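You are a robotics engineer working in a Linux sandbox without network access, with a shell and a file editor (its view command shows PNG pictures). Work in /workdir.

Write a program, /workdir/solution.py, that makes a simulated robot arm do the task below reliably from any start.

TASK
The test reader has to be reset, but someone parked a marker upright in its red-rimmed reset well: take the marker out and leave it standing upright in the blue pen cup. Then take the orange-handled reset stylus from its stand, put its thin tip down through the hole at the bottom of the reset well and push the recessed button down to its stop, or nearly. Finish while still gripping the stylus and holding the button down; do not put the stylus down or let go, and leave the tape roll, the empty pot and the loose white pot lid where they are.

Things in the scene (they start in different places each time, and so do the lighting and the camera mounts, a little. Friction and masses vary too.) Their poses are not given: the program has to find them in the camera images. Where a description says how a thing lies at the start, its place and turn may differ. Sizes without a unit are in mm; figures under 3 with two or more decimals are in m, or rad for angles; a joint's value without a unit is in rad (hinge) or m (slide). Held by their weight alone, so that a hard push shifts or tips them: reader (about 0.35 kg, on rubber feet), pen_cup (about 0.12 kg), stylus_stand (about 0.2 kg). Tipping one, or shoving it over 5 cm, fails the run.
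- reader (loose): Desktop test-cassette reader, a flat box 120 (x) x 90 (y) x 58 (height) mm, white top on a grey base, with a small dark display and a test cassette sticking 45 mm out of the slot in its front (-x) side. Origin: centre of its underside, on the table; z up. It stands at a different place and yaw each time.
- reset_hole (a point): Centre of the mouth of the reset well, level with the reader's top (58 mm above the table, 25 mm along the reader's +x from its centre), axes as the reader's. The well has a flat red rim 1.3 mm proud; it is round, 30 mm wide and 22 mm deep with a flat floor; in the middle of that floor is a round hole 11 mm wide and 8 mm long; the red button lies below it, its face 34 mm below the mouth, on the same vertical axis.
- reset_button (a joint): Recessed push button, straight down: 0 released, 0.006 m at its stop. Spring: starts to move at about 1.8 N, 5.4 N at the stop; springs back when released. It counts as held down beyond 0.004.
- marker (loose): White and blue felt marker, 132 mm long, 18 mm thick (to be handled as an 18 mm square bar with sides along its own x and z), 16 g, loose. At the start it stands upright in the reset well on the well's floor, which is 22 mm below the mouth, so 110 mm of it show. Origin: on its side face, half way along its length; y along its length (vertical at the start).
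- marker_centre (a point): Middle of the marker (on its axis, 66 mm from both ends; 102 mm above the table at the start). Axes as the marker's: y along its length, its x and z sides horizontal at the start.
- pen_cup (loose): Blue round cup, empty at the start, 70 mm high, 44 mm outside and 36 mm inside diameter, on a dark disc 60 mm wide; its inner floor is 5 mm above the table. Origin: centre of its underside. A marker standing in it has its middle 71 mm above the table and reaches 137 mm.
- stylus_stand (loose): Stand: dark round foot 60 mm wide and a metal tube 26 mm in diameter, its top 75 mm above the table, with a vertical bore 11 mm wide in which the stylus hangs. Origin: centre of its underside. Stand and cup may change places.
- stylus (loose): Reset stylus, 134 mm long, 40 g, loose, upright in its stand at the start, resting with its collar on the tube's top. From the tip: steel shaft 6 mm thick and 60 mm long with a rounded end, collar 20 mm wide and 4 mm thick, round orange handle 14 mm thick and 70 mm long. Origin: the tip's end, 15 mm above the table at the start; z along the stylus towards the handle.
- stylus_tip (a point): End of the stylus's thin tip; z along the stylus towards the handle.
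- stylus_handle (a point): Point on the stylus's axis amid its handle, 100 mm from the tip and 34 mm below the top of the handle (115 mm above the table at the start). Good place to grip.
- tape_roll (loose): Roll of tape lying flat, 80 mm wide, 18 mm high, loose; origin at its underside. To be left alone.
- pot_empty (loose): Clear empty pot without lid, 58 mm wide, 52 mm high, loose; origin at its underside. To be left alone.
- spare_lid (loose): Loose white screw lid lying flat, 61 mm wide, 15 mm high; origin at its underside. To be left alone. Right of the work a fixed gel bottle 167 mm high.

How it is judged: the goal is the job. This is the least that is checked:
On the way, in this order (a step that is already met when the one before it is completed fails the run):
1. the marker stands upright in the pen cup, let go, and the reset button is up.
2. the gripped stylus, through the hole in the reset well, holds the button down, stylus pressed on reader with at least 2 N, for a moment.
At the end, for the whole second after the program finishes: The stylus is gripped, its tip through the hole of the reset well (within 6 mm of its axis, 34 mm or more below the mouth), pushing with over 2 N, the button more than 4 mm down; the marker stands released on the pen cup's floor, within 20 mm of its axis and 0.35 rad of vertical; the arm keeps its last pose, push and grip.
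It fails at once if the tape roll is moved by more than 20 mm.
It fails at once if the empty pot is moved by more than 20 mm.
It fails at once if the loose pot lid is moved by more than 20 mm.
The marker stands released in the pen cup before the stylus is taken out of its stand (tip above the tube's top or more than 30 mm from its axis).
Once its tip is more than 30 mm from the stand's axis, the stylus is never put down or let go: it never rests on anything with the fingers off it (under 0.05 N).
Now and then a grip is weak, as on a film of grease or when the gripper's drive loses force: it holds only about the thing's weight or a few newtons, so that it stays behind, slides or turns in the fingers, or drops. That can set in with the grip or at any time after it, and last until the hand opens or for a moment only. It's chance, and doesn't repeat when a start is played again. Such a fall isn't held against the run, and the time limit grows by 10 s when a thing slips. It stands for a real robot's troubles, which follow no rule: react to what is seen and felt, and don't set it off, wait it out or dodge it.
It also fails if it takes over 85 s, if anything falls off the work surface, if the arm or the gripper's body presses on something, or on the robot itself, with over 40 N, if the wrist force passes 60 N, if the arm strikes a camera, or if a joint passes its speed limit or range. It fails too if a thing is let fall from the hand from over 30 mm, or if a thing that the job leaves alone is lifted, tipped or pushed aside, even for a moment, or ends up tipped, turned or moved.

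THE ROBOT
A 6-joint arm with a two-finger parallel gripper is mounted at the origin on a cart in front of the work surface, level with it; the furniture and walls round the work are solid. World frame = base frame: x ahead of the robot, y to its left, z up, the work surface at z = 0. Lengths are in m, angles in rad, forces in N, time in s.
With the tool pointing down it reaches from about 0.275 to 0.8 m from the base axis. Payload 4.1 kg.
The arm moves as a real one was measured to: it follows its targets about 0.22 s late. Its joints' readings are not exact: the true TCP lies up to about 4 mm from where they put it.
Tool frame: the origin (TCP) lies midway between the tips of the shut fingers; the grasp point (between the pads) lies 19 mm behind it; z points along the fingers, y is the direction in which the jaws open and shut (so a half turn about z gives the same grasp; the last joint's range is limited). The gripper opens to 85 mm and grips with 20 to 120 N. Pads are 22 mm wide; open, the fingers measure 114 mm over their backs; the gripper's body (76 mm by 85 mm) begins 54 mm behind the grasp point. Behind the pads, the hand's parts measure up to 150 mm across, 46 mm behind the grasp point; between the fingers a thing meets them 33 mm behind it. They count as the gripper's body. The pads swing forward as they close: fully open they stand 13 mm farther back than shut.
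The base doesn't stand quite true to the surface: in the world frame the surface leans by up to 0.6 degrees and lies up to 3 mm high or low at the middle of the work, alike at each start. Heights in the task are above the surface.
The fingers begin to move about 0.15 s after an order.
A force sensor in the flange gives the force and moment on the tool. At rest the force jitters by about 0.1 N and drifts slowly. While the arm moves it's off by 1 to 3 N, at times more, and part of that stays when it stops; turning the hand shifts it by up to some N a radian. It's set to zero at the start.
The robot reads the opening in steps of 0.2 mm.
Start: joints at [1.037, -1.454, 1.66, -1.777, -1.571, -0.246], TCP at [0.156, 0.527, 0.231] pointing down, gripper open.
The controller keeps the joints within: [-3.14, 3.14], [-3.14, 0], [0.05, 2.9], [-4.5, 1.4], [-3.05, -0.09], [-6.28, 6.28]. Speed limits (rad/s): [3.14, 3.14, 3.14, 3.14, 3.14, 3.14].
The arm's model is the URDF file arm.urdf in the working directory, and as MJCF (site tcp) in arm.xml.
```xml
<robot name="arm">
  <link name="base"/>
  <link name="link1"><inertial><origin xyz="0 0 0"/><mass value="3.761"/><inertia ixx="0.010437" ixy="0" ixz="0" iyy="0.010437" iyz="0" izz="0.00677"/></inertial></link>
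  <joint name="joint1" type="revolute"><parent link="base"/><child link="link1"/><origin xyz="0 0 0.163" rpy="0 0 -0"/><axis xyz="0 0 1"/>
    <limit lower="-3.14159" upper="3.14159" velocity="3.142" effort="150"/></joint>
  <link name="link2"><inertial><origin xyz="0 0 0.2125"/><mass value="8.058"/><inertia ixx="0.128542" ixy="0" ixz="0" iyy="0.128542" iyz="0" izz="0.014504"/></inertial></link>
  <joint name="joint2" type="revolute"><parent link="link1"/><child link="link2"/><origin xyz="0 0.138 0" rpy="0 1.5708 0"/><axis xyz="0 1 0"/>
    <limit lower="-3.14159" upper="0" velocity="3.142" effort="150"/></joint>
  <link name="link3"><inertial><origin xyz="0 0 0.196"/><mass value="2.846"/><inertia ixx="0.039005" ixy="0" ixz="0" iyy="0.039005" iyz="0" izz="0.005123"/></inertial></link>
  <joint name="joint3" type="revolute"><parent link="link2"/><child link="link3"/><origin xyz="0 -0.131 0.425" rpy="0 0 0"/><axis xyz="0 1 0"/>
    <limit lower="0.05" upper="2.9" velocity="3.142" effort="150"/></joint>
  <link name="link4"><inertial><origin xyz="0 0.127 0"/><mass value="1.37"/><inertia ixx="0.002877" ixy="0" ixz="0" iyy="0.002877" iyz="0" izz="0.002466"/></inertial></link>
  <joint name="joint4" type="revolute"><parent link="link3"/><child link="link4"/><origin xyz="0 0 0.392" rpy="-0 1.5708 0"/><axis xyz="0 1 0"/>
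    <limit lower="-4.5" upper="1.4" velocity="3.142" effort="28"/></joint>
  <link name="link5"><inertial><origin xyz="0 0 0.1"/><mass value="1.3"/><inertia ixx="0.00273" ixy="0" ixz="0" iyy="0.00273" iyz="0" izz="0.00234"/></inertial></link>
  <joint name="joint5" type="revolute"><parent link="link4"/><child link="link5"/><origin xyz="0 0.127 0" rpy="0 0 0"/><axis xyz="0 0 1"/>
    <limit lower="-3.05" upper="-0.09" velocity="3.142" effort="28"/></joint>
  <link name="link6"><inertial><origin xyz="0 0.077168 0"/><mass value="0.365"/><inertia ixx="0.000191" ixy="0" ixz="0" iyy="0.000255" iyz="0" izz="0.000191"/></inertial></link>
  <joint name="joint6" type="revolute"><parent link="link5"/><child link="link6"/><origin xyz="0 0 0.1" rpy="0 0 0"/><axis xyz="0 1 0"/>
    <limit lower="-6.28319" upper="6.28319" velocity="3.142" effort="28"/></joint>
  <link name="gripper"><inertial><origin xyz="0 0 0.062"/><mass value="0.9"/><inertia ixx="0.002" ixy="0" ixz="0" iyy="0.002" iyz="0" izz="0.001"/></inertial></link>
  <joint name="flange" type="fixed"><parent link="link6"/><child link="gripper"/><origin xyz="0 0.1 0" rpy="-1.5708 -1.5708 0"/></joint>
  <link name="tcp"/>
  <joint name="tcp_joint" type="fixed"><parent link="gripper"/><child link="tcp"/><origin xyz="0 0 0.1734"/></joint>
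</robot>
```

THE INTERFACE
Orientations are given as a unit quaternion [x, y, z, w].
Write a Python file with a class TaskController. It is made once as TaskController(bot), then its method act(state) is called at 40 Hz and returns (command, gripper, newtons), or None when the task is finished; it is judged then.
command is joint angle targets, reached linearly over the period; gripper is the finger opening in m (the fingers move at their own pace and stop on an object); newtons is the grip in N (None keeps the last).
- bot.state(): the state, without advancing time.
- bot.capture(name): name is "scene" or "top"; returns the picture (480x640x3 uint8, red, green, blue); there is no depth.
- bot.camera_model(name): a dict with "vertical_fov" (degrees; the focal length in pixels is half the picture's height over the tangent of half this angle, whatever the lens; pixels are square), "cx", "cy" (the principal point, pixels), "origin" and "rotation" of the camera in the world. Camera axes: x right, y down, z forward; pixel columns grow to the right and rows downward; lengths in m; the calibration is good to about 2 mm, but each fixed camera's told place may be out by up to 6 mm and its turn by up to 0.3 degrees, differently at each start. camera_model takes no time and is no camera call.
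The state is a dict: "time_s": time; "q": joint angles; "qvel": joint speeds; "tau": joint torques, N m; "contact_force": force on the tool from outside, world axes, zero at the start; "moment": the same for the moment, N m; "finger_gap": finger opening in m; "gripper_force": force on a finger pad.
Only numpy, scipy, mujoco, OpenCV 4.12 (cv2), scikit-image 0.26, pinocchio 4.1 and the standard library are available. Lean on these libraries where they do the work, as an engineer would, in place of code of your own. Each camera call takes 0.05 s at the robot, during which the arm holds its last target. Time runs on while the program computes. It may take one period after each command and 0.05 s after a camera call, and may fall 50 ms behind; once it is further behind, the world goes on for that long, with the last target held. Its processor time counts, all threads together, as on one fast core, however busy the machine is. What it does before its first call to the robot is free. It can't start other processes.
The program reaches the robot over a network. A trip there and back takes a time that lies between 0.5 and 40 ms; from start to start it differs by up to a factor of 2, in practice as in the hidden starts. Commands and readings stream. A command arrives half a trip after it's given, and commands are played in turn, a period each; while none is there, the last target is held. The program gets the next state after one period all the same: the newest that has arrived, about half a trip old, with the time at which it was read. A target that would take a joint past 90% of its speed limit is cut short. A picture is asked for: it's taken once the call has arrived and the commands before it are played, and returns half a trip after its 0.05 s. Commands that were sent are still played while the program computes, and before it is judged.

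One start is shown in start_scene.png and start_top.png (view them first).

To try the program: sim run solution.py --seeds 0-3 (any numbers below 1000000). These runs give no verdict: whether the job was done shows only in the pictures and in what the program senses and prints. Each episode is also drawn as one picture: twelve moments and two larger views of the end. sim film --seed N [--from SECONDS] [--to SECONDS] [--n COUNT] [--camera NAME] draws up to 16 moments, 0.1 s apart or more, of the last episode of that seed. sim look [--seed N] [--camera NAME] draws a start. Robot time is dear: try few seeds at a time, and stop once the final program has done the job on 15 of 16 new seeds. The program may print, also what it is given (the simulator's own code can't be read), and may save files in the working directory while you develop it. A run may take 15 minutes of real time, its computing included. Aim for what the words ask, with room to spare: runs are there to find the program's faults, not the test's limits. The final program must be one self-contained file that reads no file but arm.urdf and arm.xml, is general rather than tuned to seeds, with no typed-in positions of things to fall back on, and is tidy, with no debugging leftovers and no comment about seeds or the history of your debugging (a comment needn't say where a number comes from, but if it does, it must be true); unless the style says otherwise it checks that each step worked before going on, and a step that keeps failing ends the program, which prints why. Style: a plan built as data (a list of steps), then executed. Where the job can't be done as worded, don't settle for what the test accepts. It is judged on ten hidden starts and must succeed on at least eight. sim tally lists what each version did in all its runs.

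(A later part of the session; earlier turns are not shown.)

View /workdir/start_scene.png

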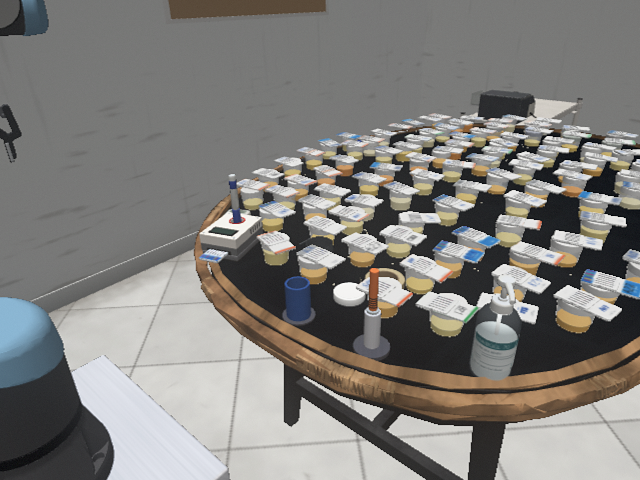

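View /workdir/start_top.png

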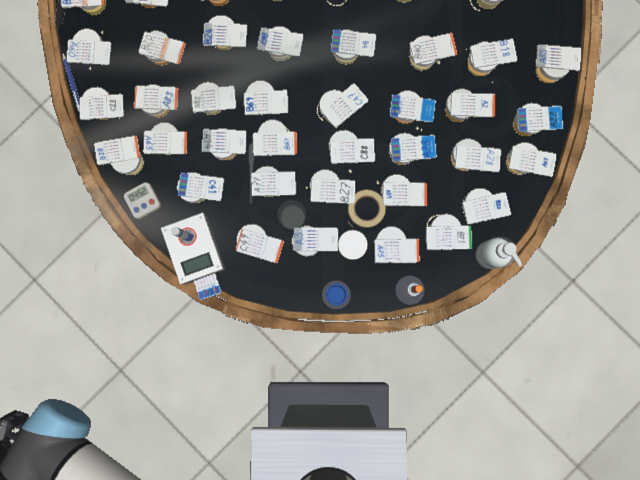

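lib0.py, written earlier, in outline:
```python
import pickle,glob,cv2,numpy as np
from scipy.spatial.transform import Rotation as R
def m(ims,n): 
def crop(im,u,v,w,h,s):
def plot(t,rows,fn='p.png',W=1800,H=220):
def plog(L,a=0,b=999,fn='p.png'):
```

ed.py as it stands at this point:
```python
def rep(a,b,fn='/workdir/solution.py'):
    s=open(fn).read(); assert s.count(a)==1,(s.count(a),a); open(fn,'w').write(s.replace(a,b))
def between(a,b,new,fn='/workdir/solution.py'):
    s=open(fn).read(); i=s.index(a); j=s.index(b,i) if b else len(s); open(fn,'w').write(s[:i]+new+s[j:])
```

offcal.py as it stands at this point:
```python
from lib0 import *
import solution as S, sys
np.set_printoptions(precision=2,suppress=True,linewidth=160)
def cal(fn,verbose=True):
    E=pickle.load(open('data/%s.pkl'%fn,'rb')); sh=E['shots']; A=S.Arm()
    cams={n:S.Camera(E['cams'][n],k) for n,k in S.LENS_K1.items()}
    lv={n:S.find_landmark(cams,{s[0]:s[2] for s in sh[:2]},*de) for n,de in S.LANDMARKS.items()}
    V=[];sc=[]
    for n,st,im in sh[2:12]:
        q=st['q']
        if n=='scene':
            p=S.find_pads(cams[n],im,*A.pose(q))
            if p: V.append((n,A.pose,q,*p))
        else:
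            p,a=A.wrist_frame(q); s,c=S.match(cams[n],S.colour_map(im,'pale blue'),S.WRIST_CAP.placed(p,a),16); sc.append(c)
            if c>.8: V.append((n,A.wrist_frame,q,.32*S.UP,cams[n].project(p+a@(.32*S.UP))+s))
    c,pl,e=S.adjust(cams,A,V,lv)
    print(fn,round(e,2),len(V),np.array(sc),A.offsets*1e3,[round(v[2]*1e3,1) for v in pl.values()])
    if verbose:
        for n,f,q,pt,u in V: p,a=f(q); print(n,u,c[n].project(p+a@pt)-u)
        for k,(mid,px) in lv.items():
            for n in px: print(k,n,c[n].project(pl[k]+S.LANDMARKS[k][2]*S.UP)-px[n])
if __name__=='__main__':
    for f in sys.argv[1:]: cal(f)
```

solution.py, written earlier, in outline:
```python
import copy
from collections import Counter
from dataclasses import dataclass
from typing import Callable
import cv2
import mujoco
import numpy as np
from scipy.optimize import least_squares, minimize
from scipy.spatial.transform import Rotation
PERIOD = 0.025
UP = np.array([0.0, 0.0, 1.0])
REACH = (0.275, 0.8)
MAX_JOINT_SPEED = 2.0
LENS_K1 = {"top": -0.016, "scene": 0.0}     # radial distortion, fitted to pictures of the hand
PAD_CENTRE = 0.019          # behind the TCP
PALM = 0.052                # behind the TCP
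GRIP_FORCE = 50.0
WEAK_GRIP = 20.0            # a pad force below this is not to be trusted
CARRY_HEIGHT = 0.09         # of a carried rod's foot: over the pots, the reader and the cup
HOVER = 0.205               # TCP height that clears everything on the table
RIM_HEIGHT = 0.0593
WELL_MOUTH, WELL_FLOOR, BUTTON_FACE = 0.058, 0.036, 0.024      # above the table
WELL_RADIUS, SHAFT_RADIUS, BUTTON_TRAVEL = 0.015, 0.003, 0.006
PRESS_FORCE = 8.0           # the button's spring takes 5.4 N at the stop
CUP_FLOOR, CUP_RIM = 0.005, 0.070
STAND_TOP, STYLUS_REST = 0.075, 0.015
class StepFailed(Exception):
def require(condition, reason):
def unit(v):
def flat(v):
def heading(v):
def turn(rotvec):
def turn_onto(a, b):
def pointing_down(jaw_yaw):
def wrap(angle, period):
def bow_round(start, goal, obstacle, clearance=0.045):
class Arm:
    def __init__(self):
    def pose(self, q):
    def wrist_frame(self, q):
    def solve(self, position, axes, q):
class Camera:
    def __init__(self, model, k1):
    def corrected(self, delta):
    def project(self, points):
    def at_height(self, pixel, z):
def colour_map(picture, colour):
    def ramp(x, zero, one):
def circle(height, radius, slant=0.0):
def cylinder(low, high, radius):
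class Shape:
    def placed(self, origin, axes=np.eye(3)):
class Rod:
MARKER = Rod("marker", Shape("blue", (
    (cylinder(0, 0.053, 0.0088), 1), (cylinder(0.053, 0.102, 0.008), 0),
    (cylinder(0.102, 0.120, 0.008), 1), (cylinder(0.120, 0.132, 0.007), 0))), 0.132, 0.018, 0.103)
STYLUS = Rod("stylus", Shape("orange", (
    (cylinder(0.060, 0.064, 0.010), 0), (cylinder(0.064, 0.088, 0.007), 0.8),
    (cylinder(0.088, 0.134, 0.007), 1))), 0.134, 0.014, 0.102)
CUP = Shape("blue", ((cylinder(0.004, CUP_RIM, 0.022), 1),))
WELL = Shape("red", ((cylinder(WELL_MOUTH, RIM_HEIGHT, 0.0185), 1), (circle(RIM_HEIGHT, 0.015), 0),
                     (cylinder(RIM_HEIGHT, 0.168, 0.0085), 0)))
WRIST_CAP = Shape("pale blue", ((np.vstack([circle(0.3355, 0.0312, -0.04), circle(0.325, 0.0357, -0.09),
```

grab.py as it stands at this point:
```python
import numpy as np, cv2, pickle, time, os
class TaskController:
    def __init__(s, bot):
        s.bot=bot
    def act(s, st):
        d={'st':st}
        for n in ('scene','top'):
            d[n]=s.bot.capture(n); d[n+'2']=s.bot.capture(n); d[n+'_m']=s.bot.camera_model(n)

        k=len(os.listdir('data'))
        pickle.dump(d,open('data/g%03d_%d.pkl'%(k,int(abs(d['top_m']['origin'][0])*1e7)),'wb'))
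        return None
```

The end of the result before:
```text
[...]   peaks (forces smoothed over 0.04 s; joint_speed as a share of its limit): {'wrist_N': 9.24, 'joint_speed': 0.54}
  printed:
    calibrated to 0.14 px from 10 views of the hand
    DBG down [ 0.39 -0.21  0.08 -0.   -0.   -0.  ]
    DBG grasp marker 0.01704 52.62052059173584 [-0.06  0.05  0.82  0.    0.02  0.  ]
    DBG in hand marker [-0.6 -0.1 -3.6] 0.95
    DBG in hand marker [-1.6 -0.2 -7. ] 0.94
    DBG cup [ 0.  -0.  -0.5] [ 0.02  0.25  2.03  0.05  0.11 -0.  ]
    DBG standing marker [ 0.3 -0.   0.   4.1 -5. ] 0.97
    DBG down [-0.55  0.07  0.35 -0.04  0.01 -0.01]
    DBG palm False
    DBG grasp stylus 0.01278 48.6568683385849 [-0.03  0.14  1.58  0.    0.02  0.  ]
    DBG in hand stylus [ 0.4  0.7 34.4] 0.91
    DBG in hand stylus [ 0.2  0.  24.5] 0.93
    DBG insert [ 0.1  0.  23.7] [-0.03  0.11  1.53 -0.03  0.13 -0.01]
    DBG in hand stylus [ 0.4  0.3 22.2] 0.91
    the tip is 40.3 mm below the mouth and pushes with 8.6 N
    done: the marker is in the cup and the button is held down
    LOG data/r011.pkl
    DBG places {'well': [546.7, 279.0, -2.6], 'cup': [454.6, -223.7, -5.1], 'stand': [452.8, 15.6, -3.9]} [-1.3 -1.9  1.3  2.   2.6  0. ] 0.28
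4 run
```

```bash
cd /workdir; sim film --seed 12 --from 21.5 --to 25 --n 12; python3 - <<'E'
from lib0 import *
plog(pickle.load(open('data/r010.pkl','rb'))['log'],18,30)
E
```

View /workdir/p.png

```text
picture: /workdir/pics/part_0_12.png
```

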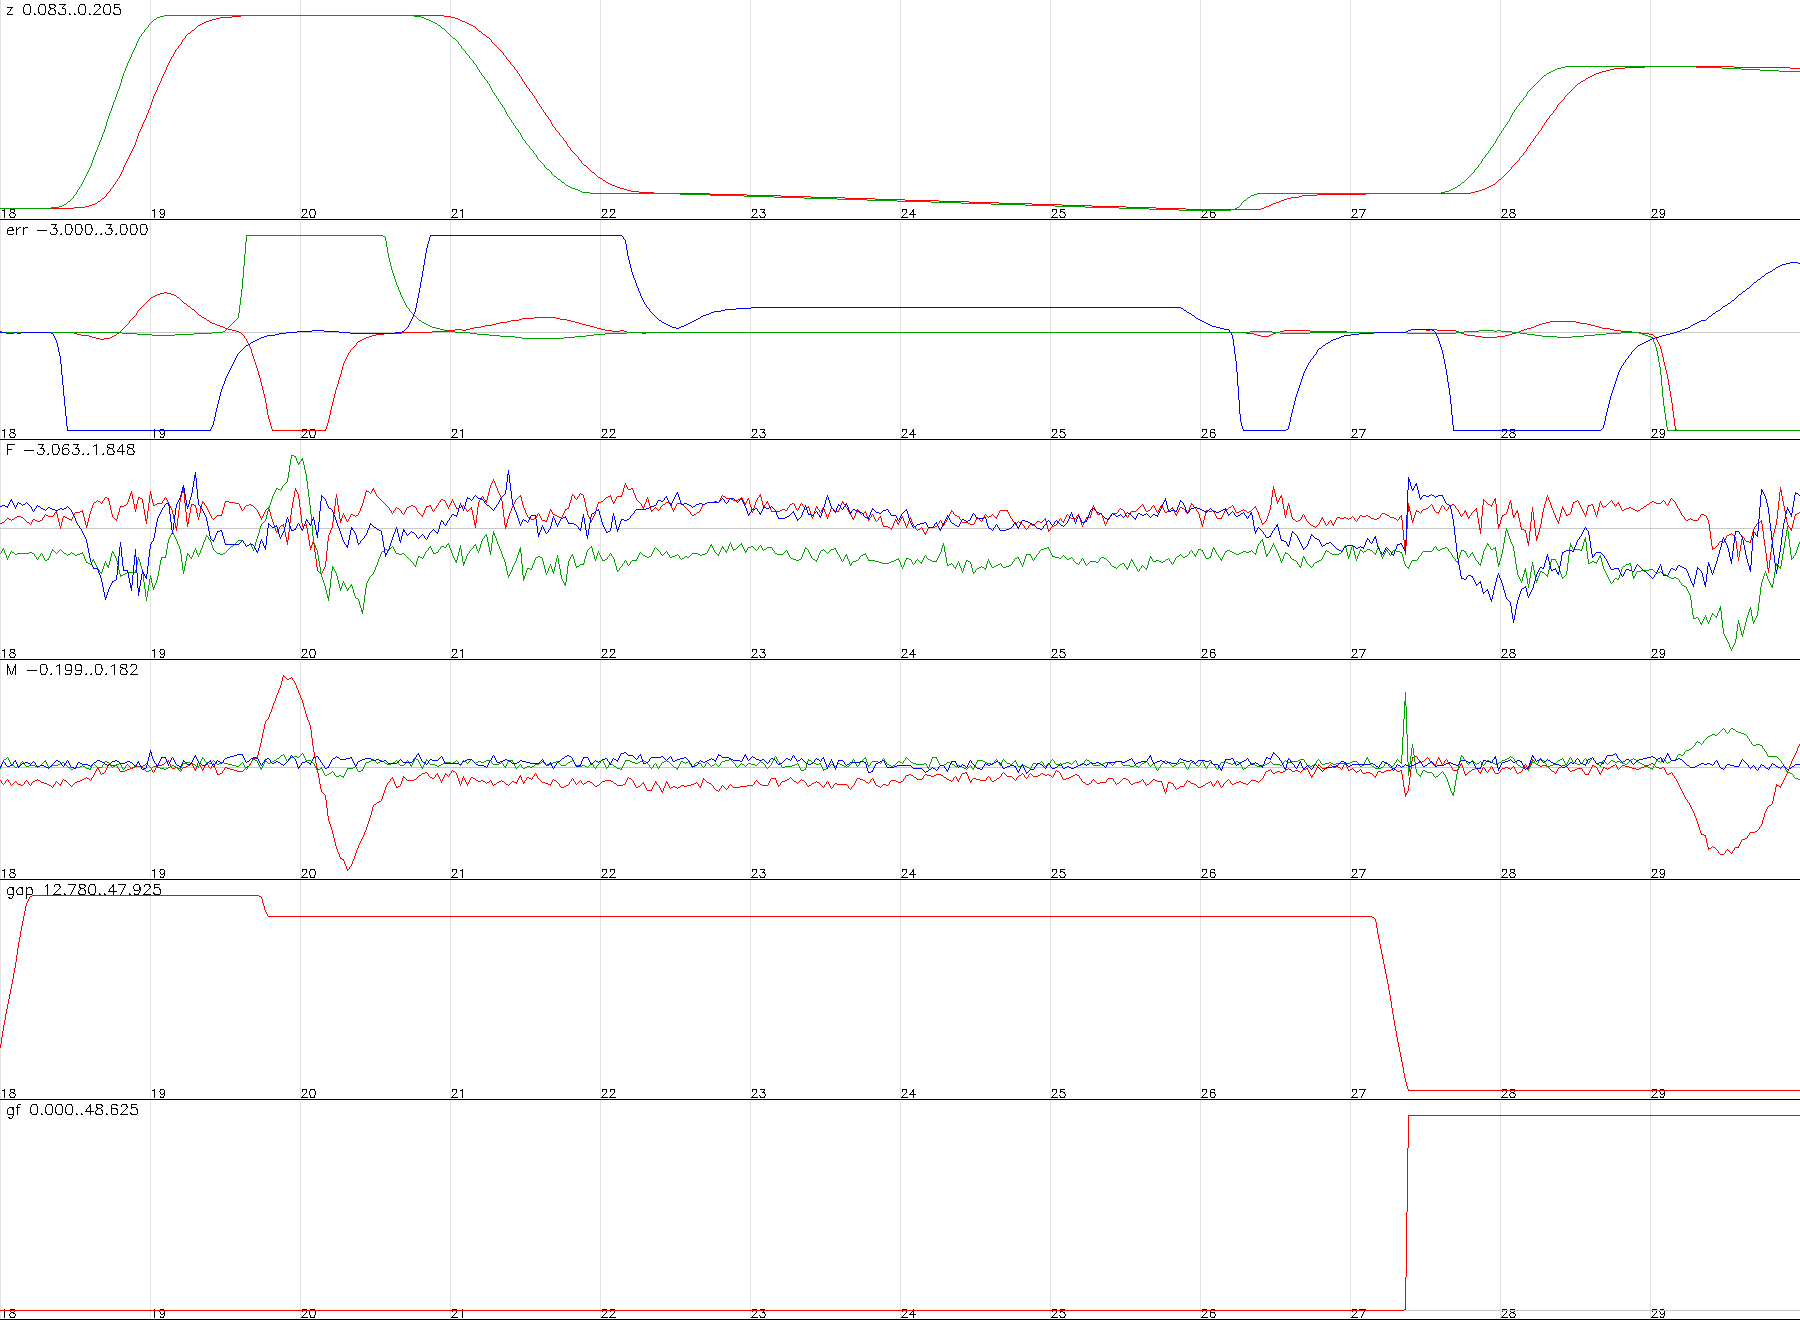

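View /workdir/pics/part_0_12.png

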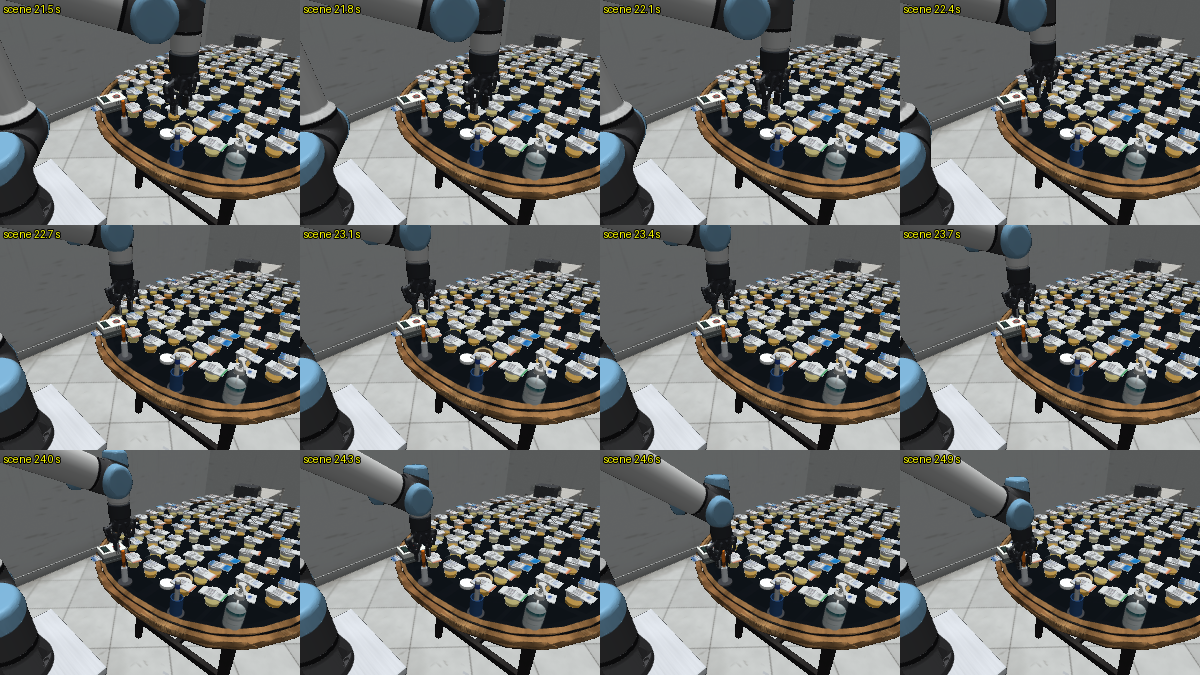

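```bash
cd /workdir; python3 - <<'E'
from ed import *
rep("""fn='data/r%03d.pkl'%len([f for f in os.listdir('data') if f[0]=='r'])""","""fn='data/s%03d_%04d.pkl'%(len([f for f in os.listdir('data') if f[0]=='s']),int(s.b.camera_model('top')['origin'][0]*1e7)%10000)""",'devtail.txt')
E
cat solution.py devtail.txt - > t1.py <<'E'
def probe(s):
    r=s.robot; foot=s.lying['stylus'][0]; top=foot+.134*UP; ax=pointing_down(s.jaw_yaw_at_row())
    for op,off in ((.044,0),(.022,0),(.044,.004)):
        r.opening=op
        yield from r.move(top+.03*UP+off*ax[:,1],ax); yield from r.settle()
        yield from r.move(top-.042*UP+off*ax[:,1],speed=.05,stop_if=s.pushed(3)); yield from r.settle(); r.tare()
        t=yield from r.creep(-.024*UP,.004,s.pushed(1.5)); print('probe',op,off,None if t is None else ((t-top)*1e3).round(1),r.load().round(2)); r.pictures('scene')
        yield from r.move_by(.06*UP)
PLAN[2:]=[Step('probe',probe)]
E
sim run t1.py --seeds 12-13
```

```text
seed 12: ran (25.62 s, 0.23 s of it while the program computed)
  peaks (forces smoothed over 0.04 s; joint_speed as a share of its limit): {'wrist_N': 9.77, 'joint_speed': 0.55}
  printed:
    DBG 0.0 survey
    DBG 0.2 calibrate
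    calibrated to 0.16 px from 10 views of the hand
    DBG 9.0 probe
    probe 0.044 0 [  0.  -0. -47.] [ 0.13 -0.06  1.9  -0.01  0.03 -0.01]
    probe 0.022 0 [  0.  -0. -47.] [ 0.32 -0.03  2.46  0.01  0.05 -0.  ]
    probe 0.044 0.004 [  4.    0.  -46.7] [-0.32 -0.21  1.97  0.    0.06  0.01]
    done: the marker is in the cup and the button is held down
    LOG data/s000_7392.pkl
    DBG places {'well': [541.3, 275.5, -3.0], 'cup': [430.9, -172.4, -3.8], 'stand': [427.9, 85.5, -26.0]} [-5.  -3.1  1.5  3.4  3.1  0. ] 6.02
seed 13: ran (40.21 s, 0.21 s of it while the program computed)
  peaks (forces smoothed over 0.04 s; joint_speed as a share of its limit): {'wrist_N': 1.61, 'joint_speed': 0.58}
  printed:
    DBG 0.0 survey
    DBG 0.2 calibrate
    calibrated to 0.10 px from 10 views of the hand
    DBG 8.4 probe
    probe 0.044 0 None [ 0.12 -0.3  -0.14  0.01 -0.   -0.  ]
    probe 0.022 0 None [-0.65 -0.07  0.1  -0.   -0.   -0.02]
    probe 0.044 0.004 None [-0.34  0.41 -0.25  0.01 -0.   -0.01]
    done: the marker is in the cup and the button is held down
    LOG data/s001_1707.pkl
    DBG places {'well': [561.4, 273.4, -3.4], 'cup': [432.9, 99.1, -4.3], 'stand': [443.7, -41.6, -4.4]} [-4.4 -2.   0.5  2.6  1.4  0. ] 6.09
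seed 12 drawn, picture: /workdir/pics/film_33_12.png
seed 13 drawn, picture: /workdir/pics/film_33_13.png
2 run
```

```bash
cd /workdir; python3 offcal.py s000_7392; python3 - <<'E'
from lib0 import *
import solution as S
a=[]
E=pickle.load(open('data/s000_7392.pkl','rb')); d={s[0]:s[2] for s in E['shots'][:2]}
cams={n:S.Camera(E['cams'][n],k) for n,k in S.LENS_K1.items()}
v=S.find_landmark(cams,d,*S.LANDMARKS['stand']); 
for n in cams:
    c=cams[n]
    P=S.STYLUS.shape.placed(S.flat(v[0])+.015*S.UP); lo,hi=S.window_around(c,P,22); mp=S.colour_map(d[n],'orange'); print(S.match(c,mp,P,20))
    a+=[cv2.resize(x,(480,600),interpolation=0) for x in (S.cut(d[n],lo,hi),np.dstack([S.cut(mp,lo,hi)*255]*3).astype(np.uint8),np.dstack([S.draw(c,P,lo,hi)*255]*3).astype(np.uint8))]
cv2.imwrite('z.png',m(a,3)); print(S.cut(d['scene'],lo,hi)[20:66:2,(hi-lo)[0]//2])
E
```

View /workdir/z.png

```text
s000_7392 0.16 10 [0.98 0.96 0.97 0.96 0.96] [-5.09 -3.06  1.48  3.3   3.05  0.  ] [np.float64(-3.0), np.float64(-3.8), np.float64(-26.0)]
top [146.18 221.36] [-0.03 -0.04]
scene [236.    64.34] [0.08 0.23]
top [392.57 287.06] [-0.16 -0.23]
scene [336.72 126.29] [-0.02 -0.03]
top [440.71 289.32] [0.12 0.16]
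scene [380.11 210.2 ] [0.07 0.08]
top [250.66 285.78] [0.26 0.13]
scene [253.21 161.39] [ 0.1  -0.14]
top [114.67 196.77] [-0.33  0.14]
scene [237.37 121.48] [ 0.01 -0.05]
well top [ 0.07 -0.07]
well scene [-0.11 -0.03]
cup top [-0.15  0.16]
cup scene [ 0.16 -0.04]
stand top [ 0.29 -0.26]
stand scene [-0.37 -0.06]
(array([-0.02657995, -0.00355849]), 0.8869596123695374)
(array([ 2.37305701, 14.30437085]), 0.678200900554657)
[[246 248 247]
 [245 247 246]
 [246 248 247]
 [174 165 155]
 [243 160 105]
 [173 115  90]
 [134 102  89]
 [134 101  89]
 [133 100  88]
 [133 100  86]
 [132  97  83]
 [130  93  77]
 [128  90  71]
 [127  86  68]
 [125  83  62]
 [125  79  57]
 [125  75  49]
 [104  66  45]
 [102  62  41]
 [ 97  57  34]
 [ 68  43  29]
 [105  52  21]
 [201 207 209]]
```

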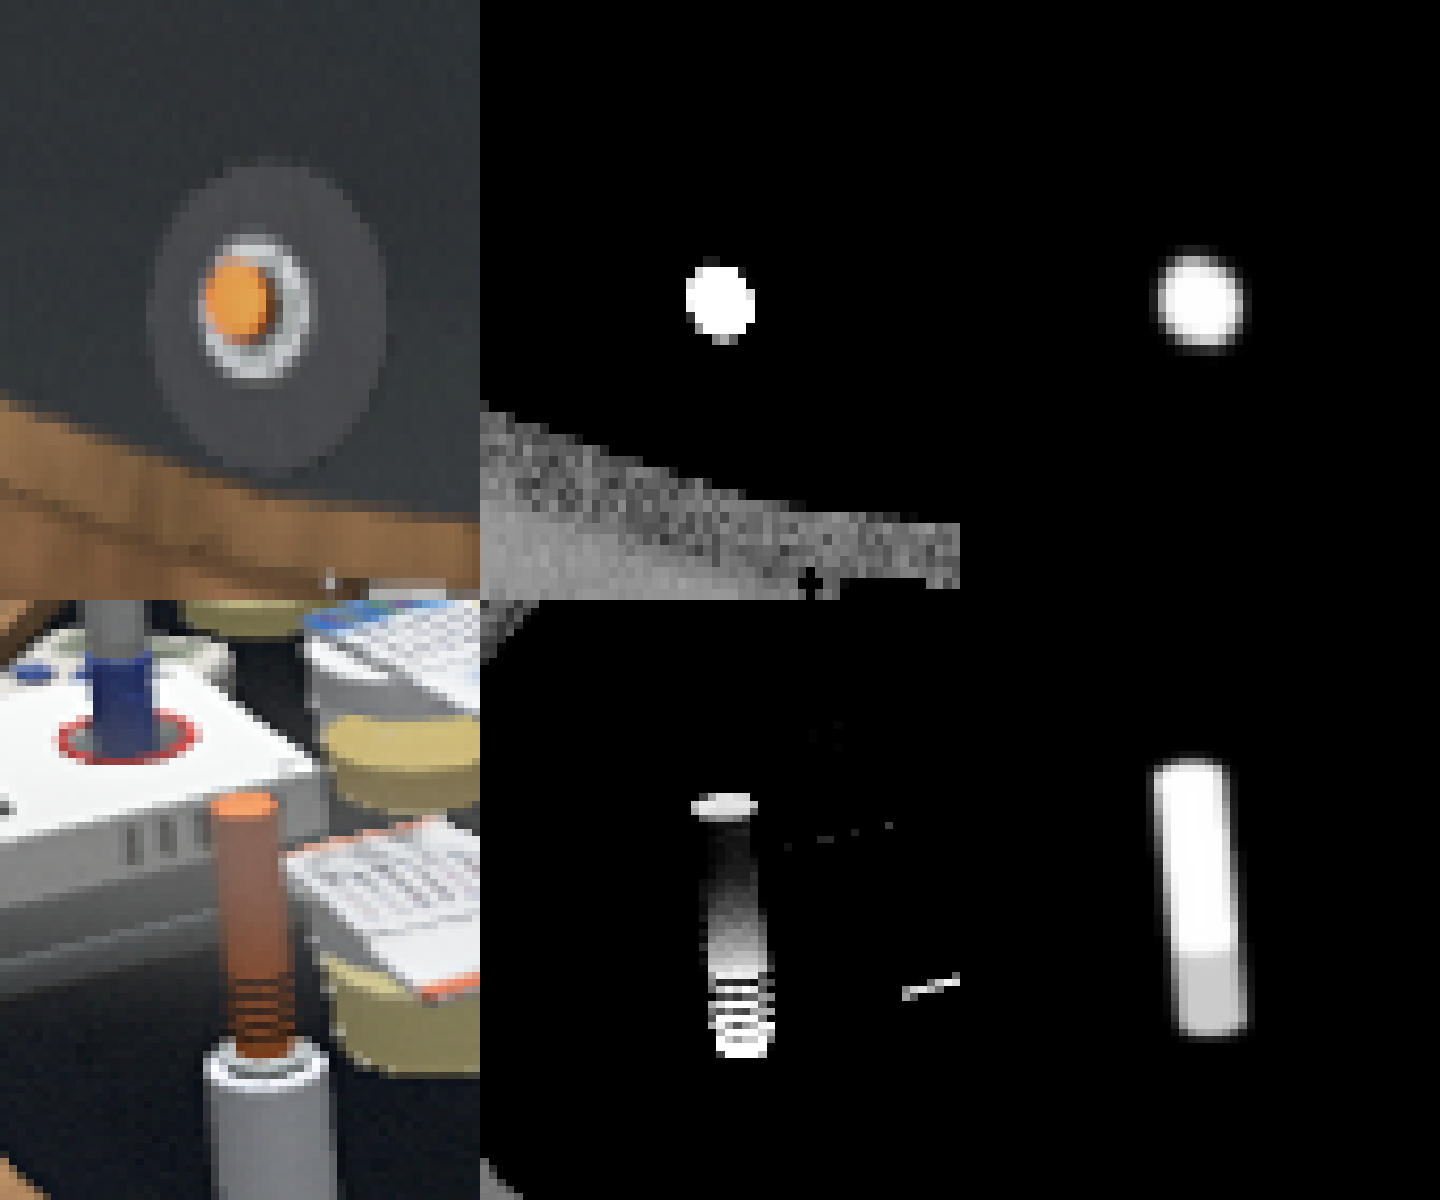

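```bash
cd /workdir; sed -i "s/k=len(os.listdir('data'))/k=100/" grab.py; sim run grab.py --seeds 100-135 >/dev/null; ls data | grep -c '^g'; python3 - <<'E'
from lib0 import *
cv2.imwrite('z.png',m([d['scene'][130:400,170:500] for d in D[12:]],6))
cv2.imwrite('p.png',m([d['top'][170:340,130:470] for d in D[12:]],6))
E
```

View /workdir/z.png

View /workdir/p.png

```text
48
```

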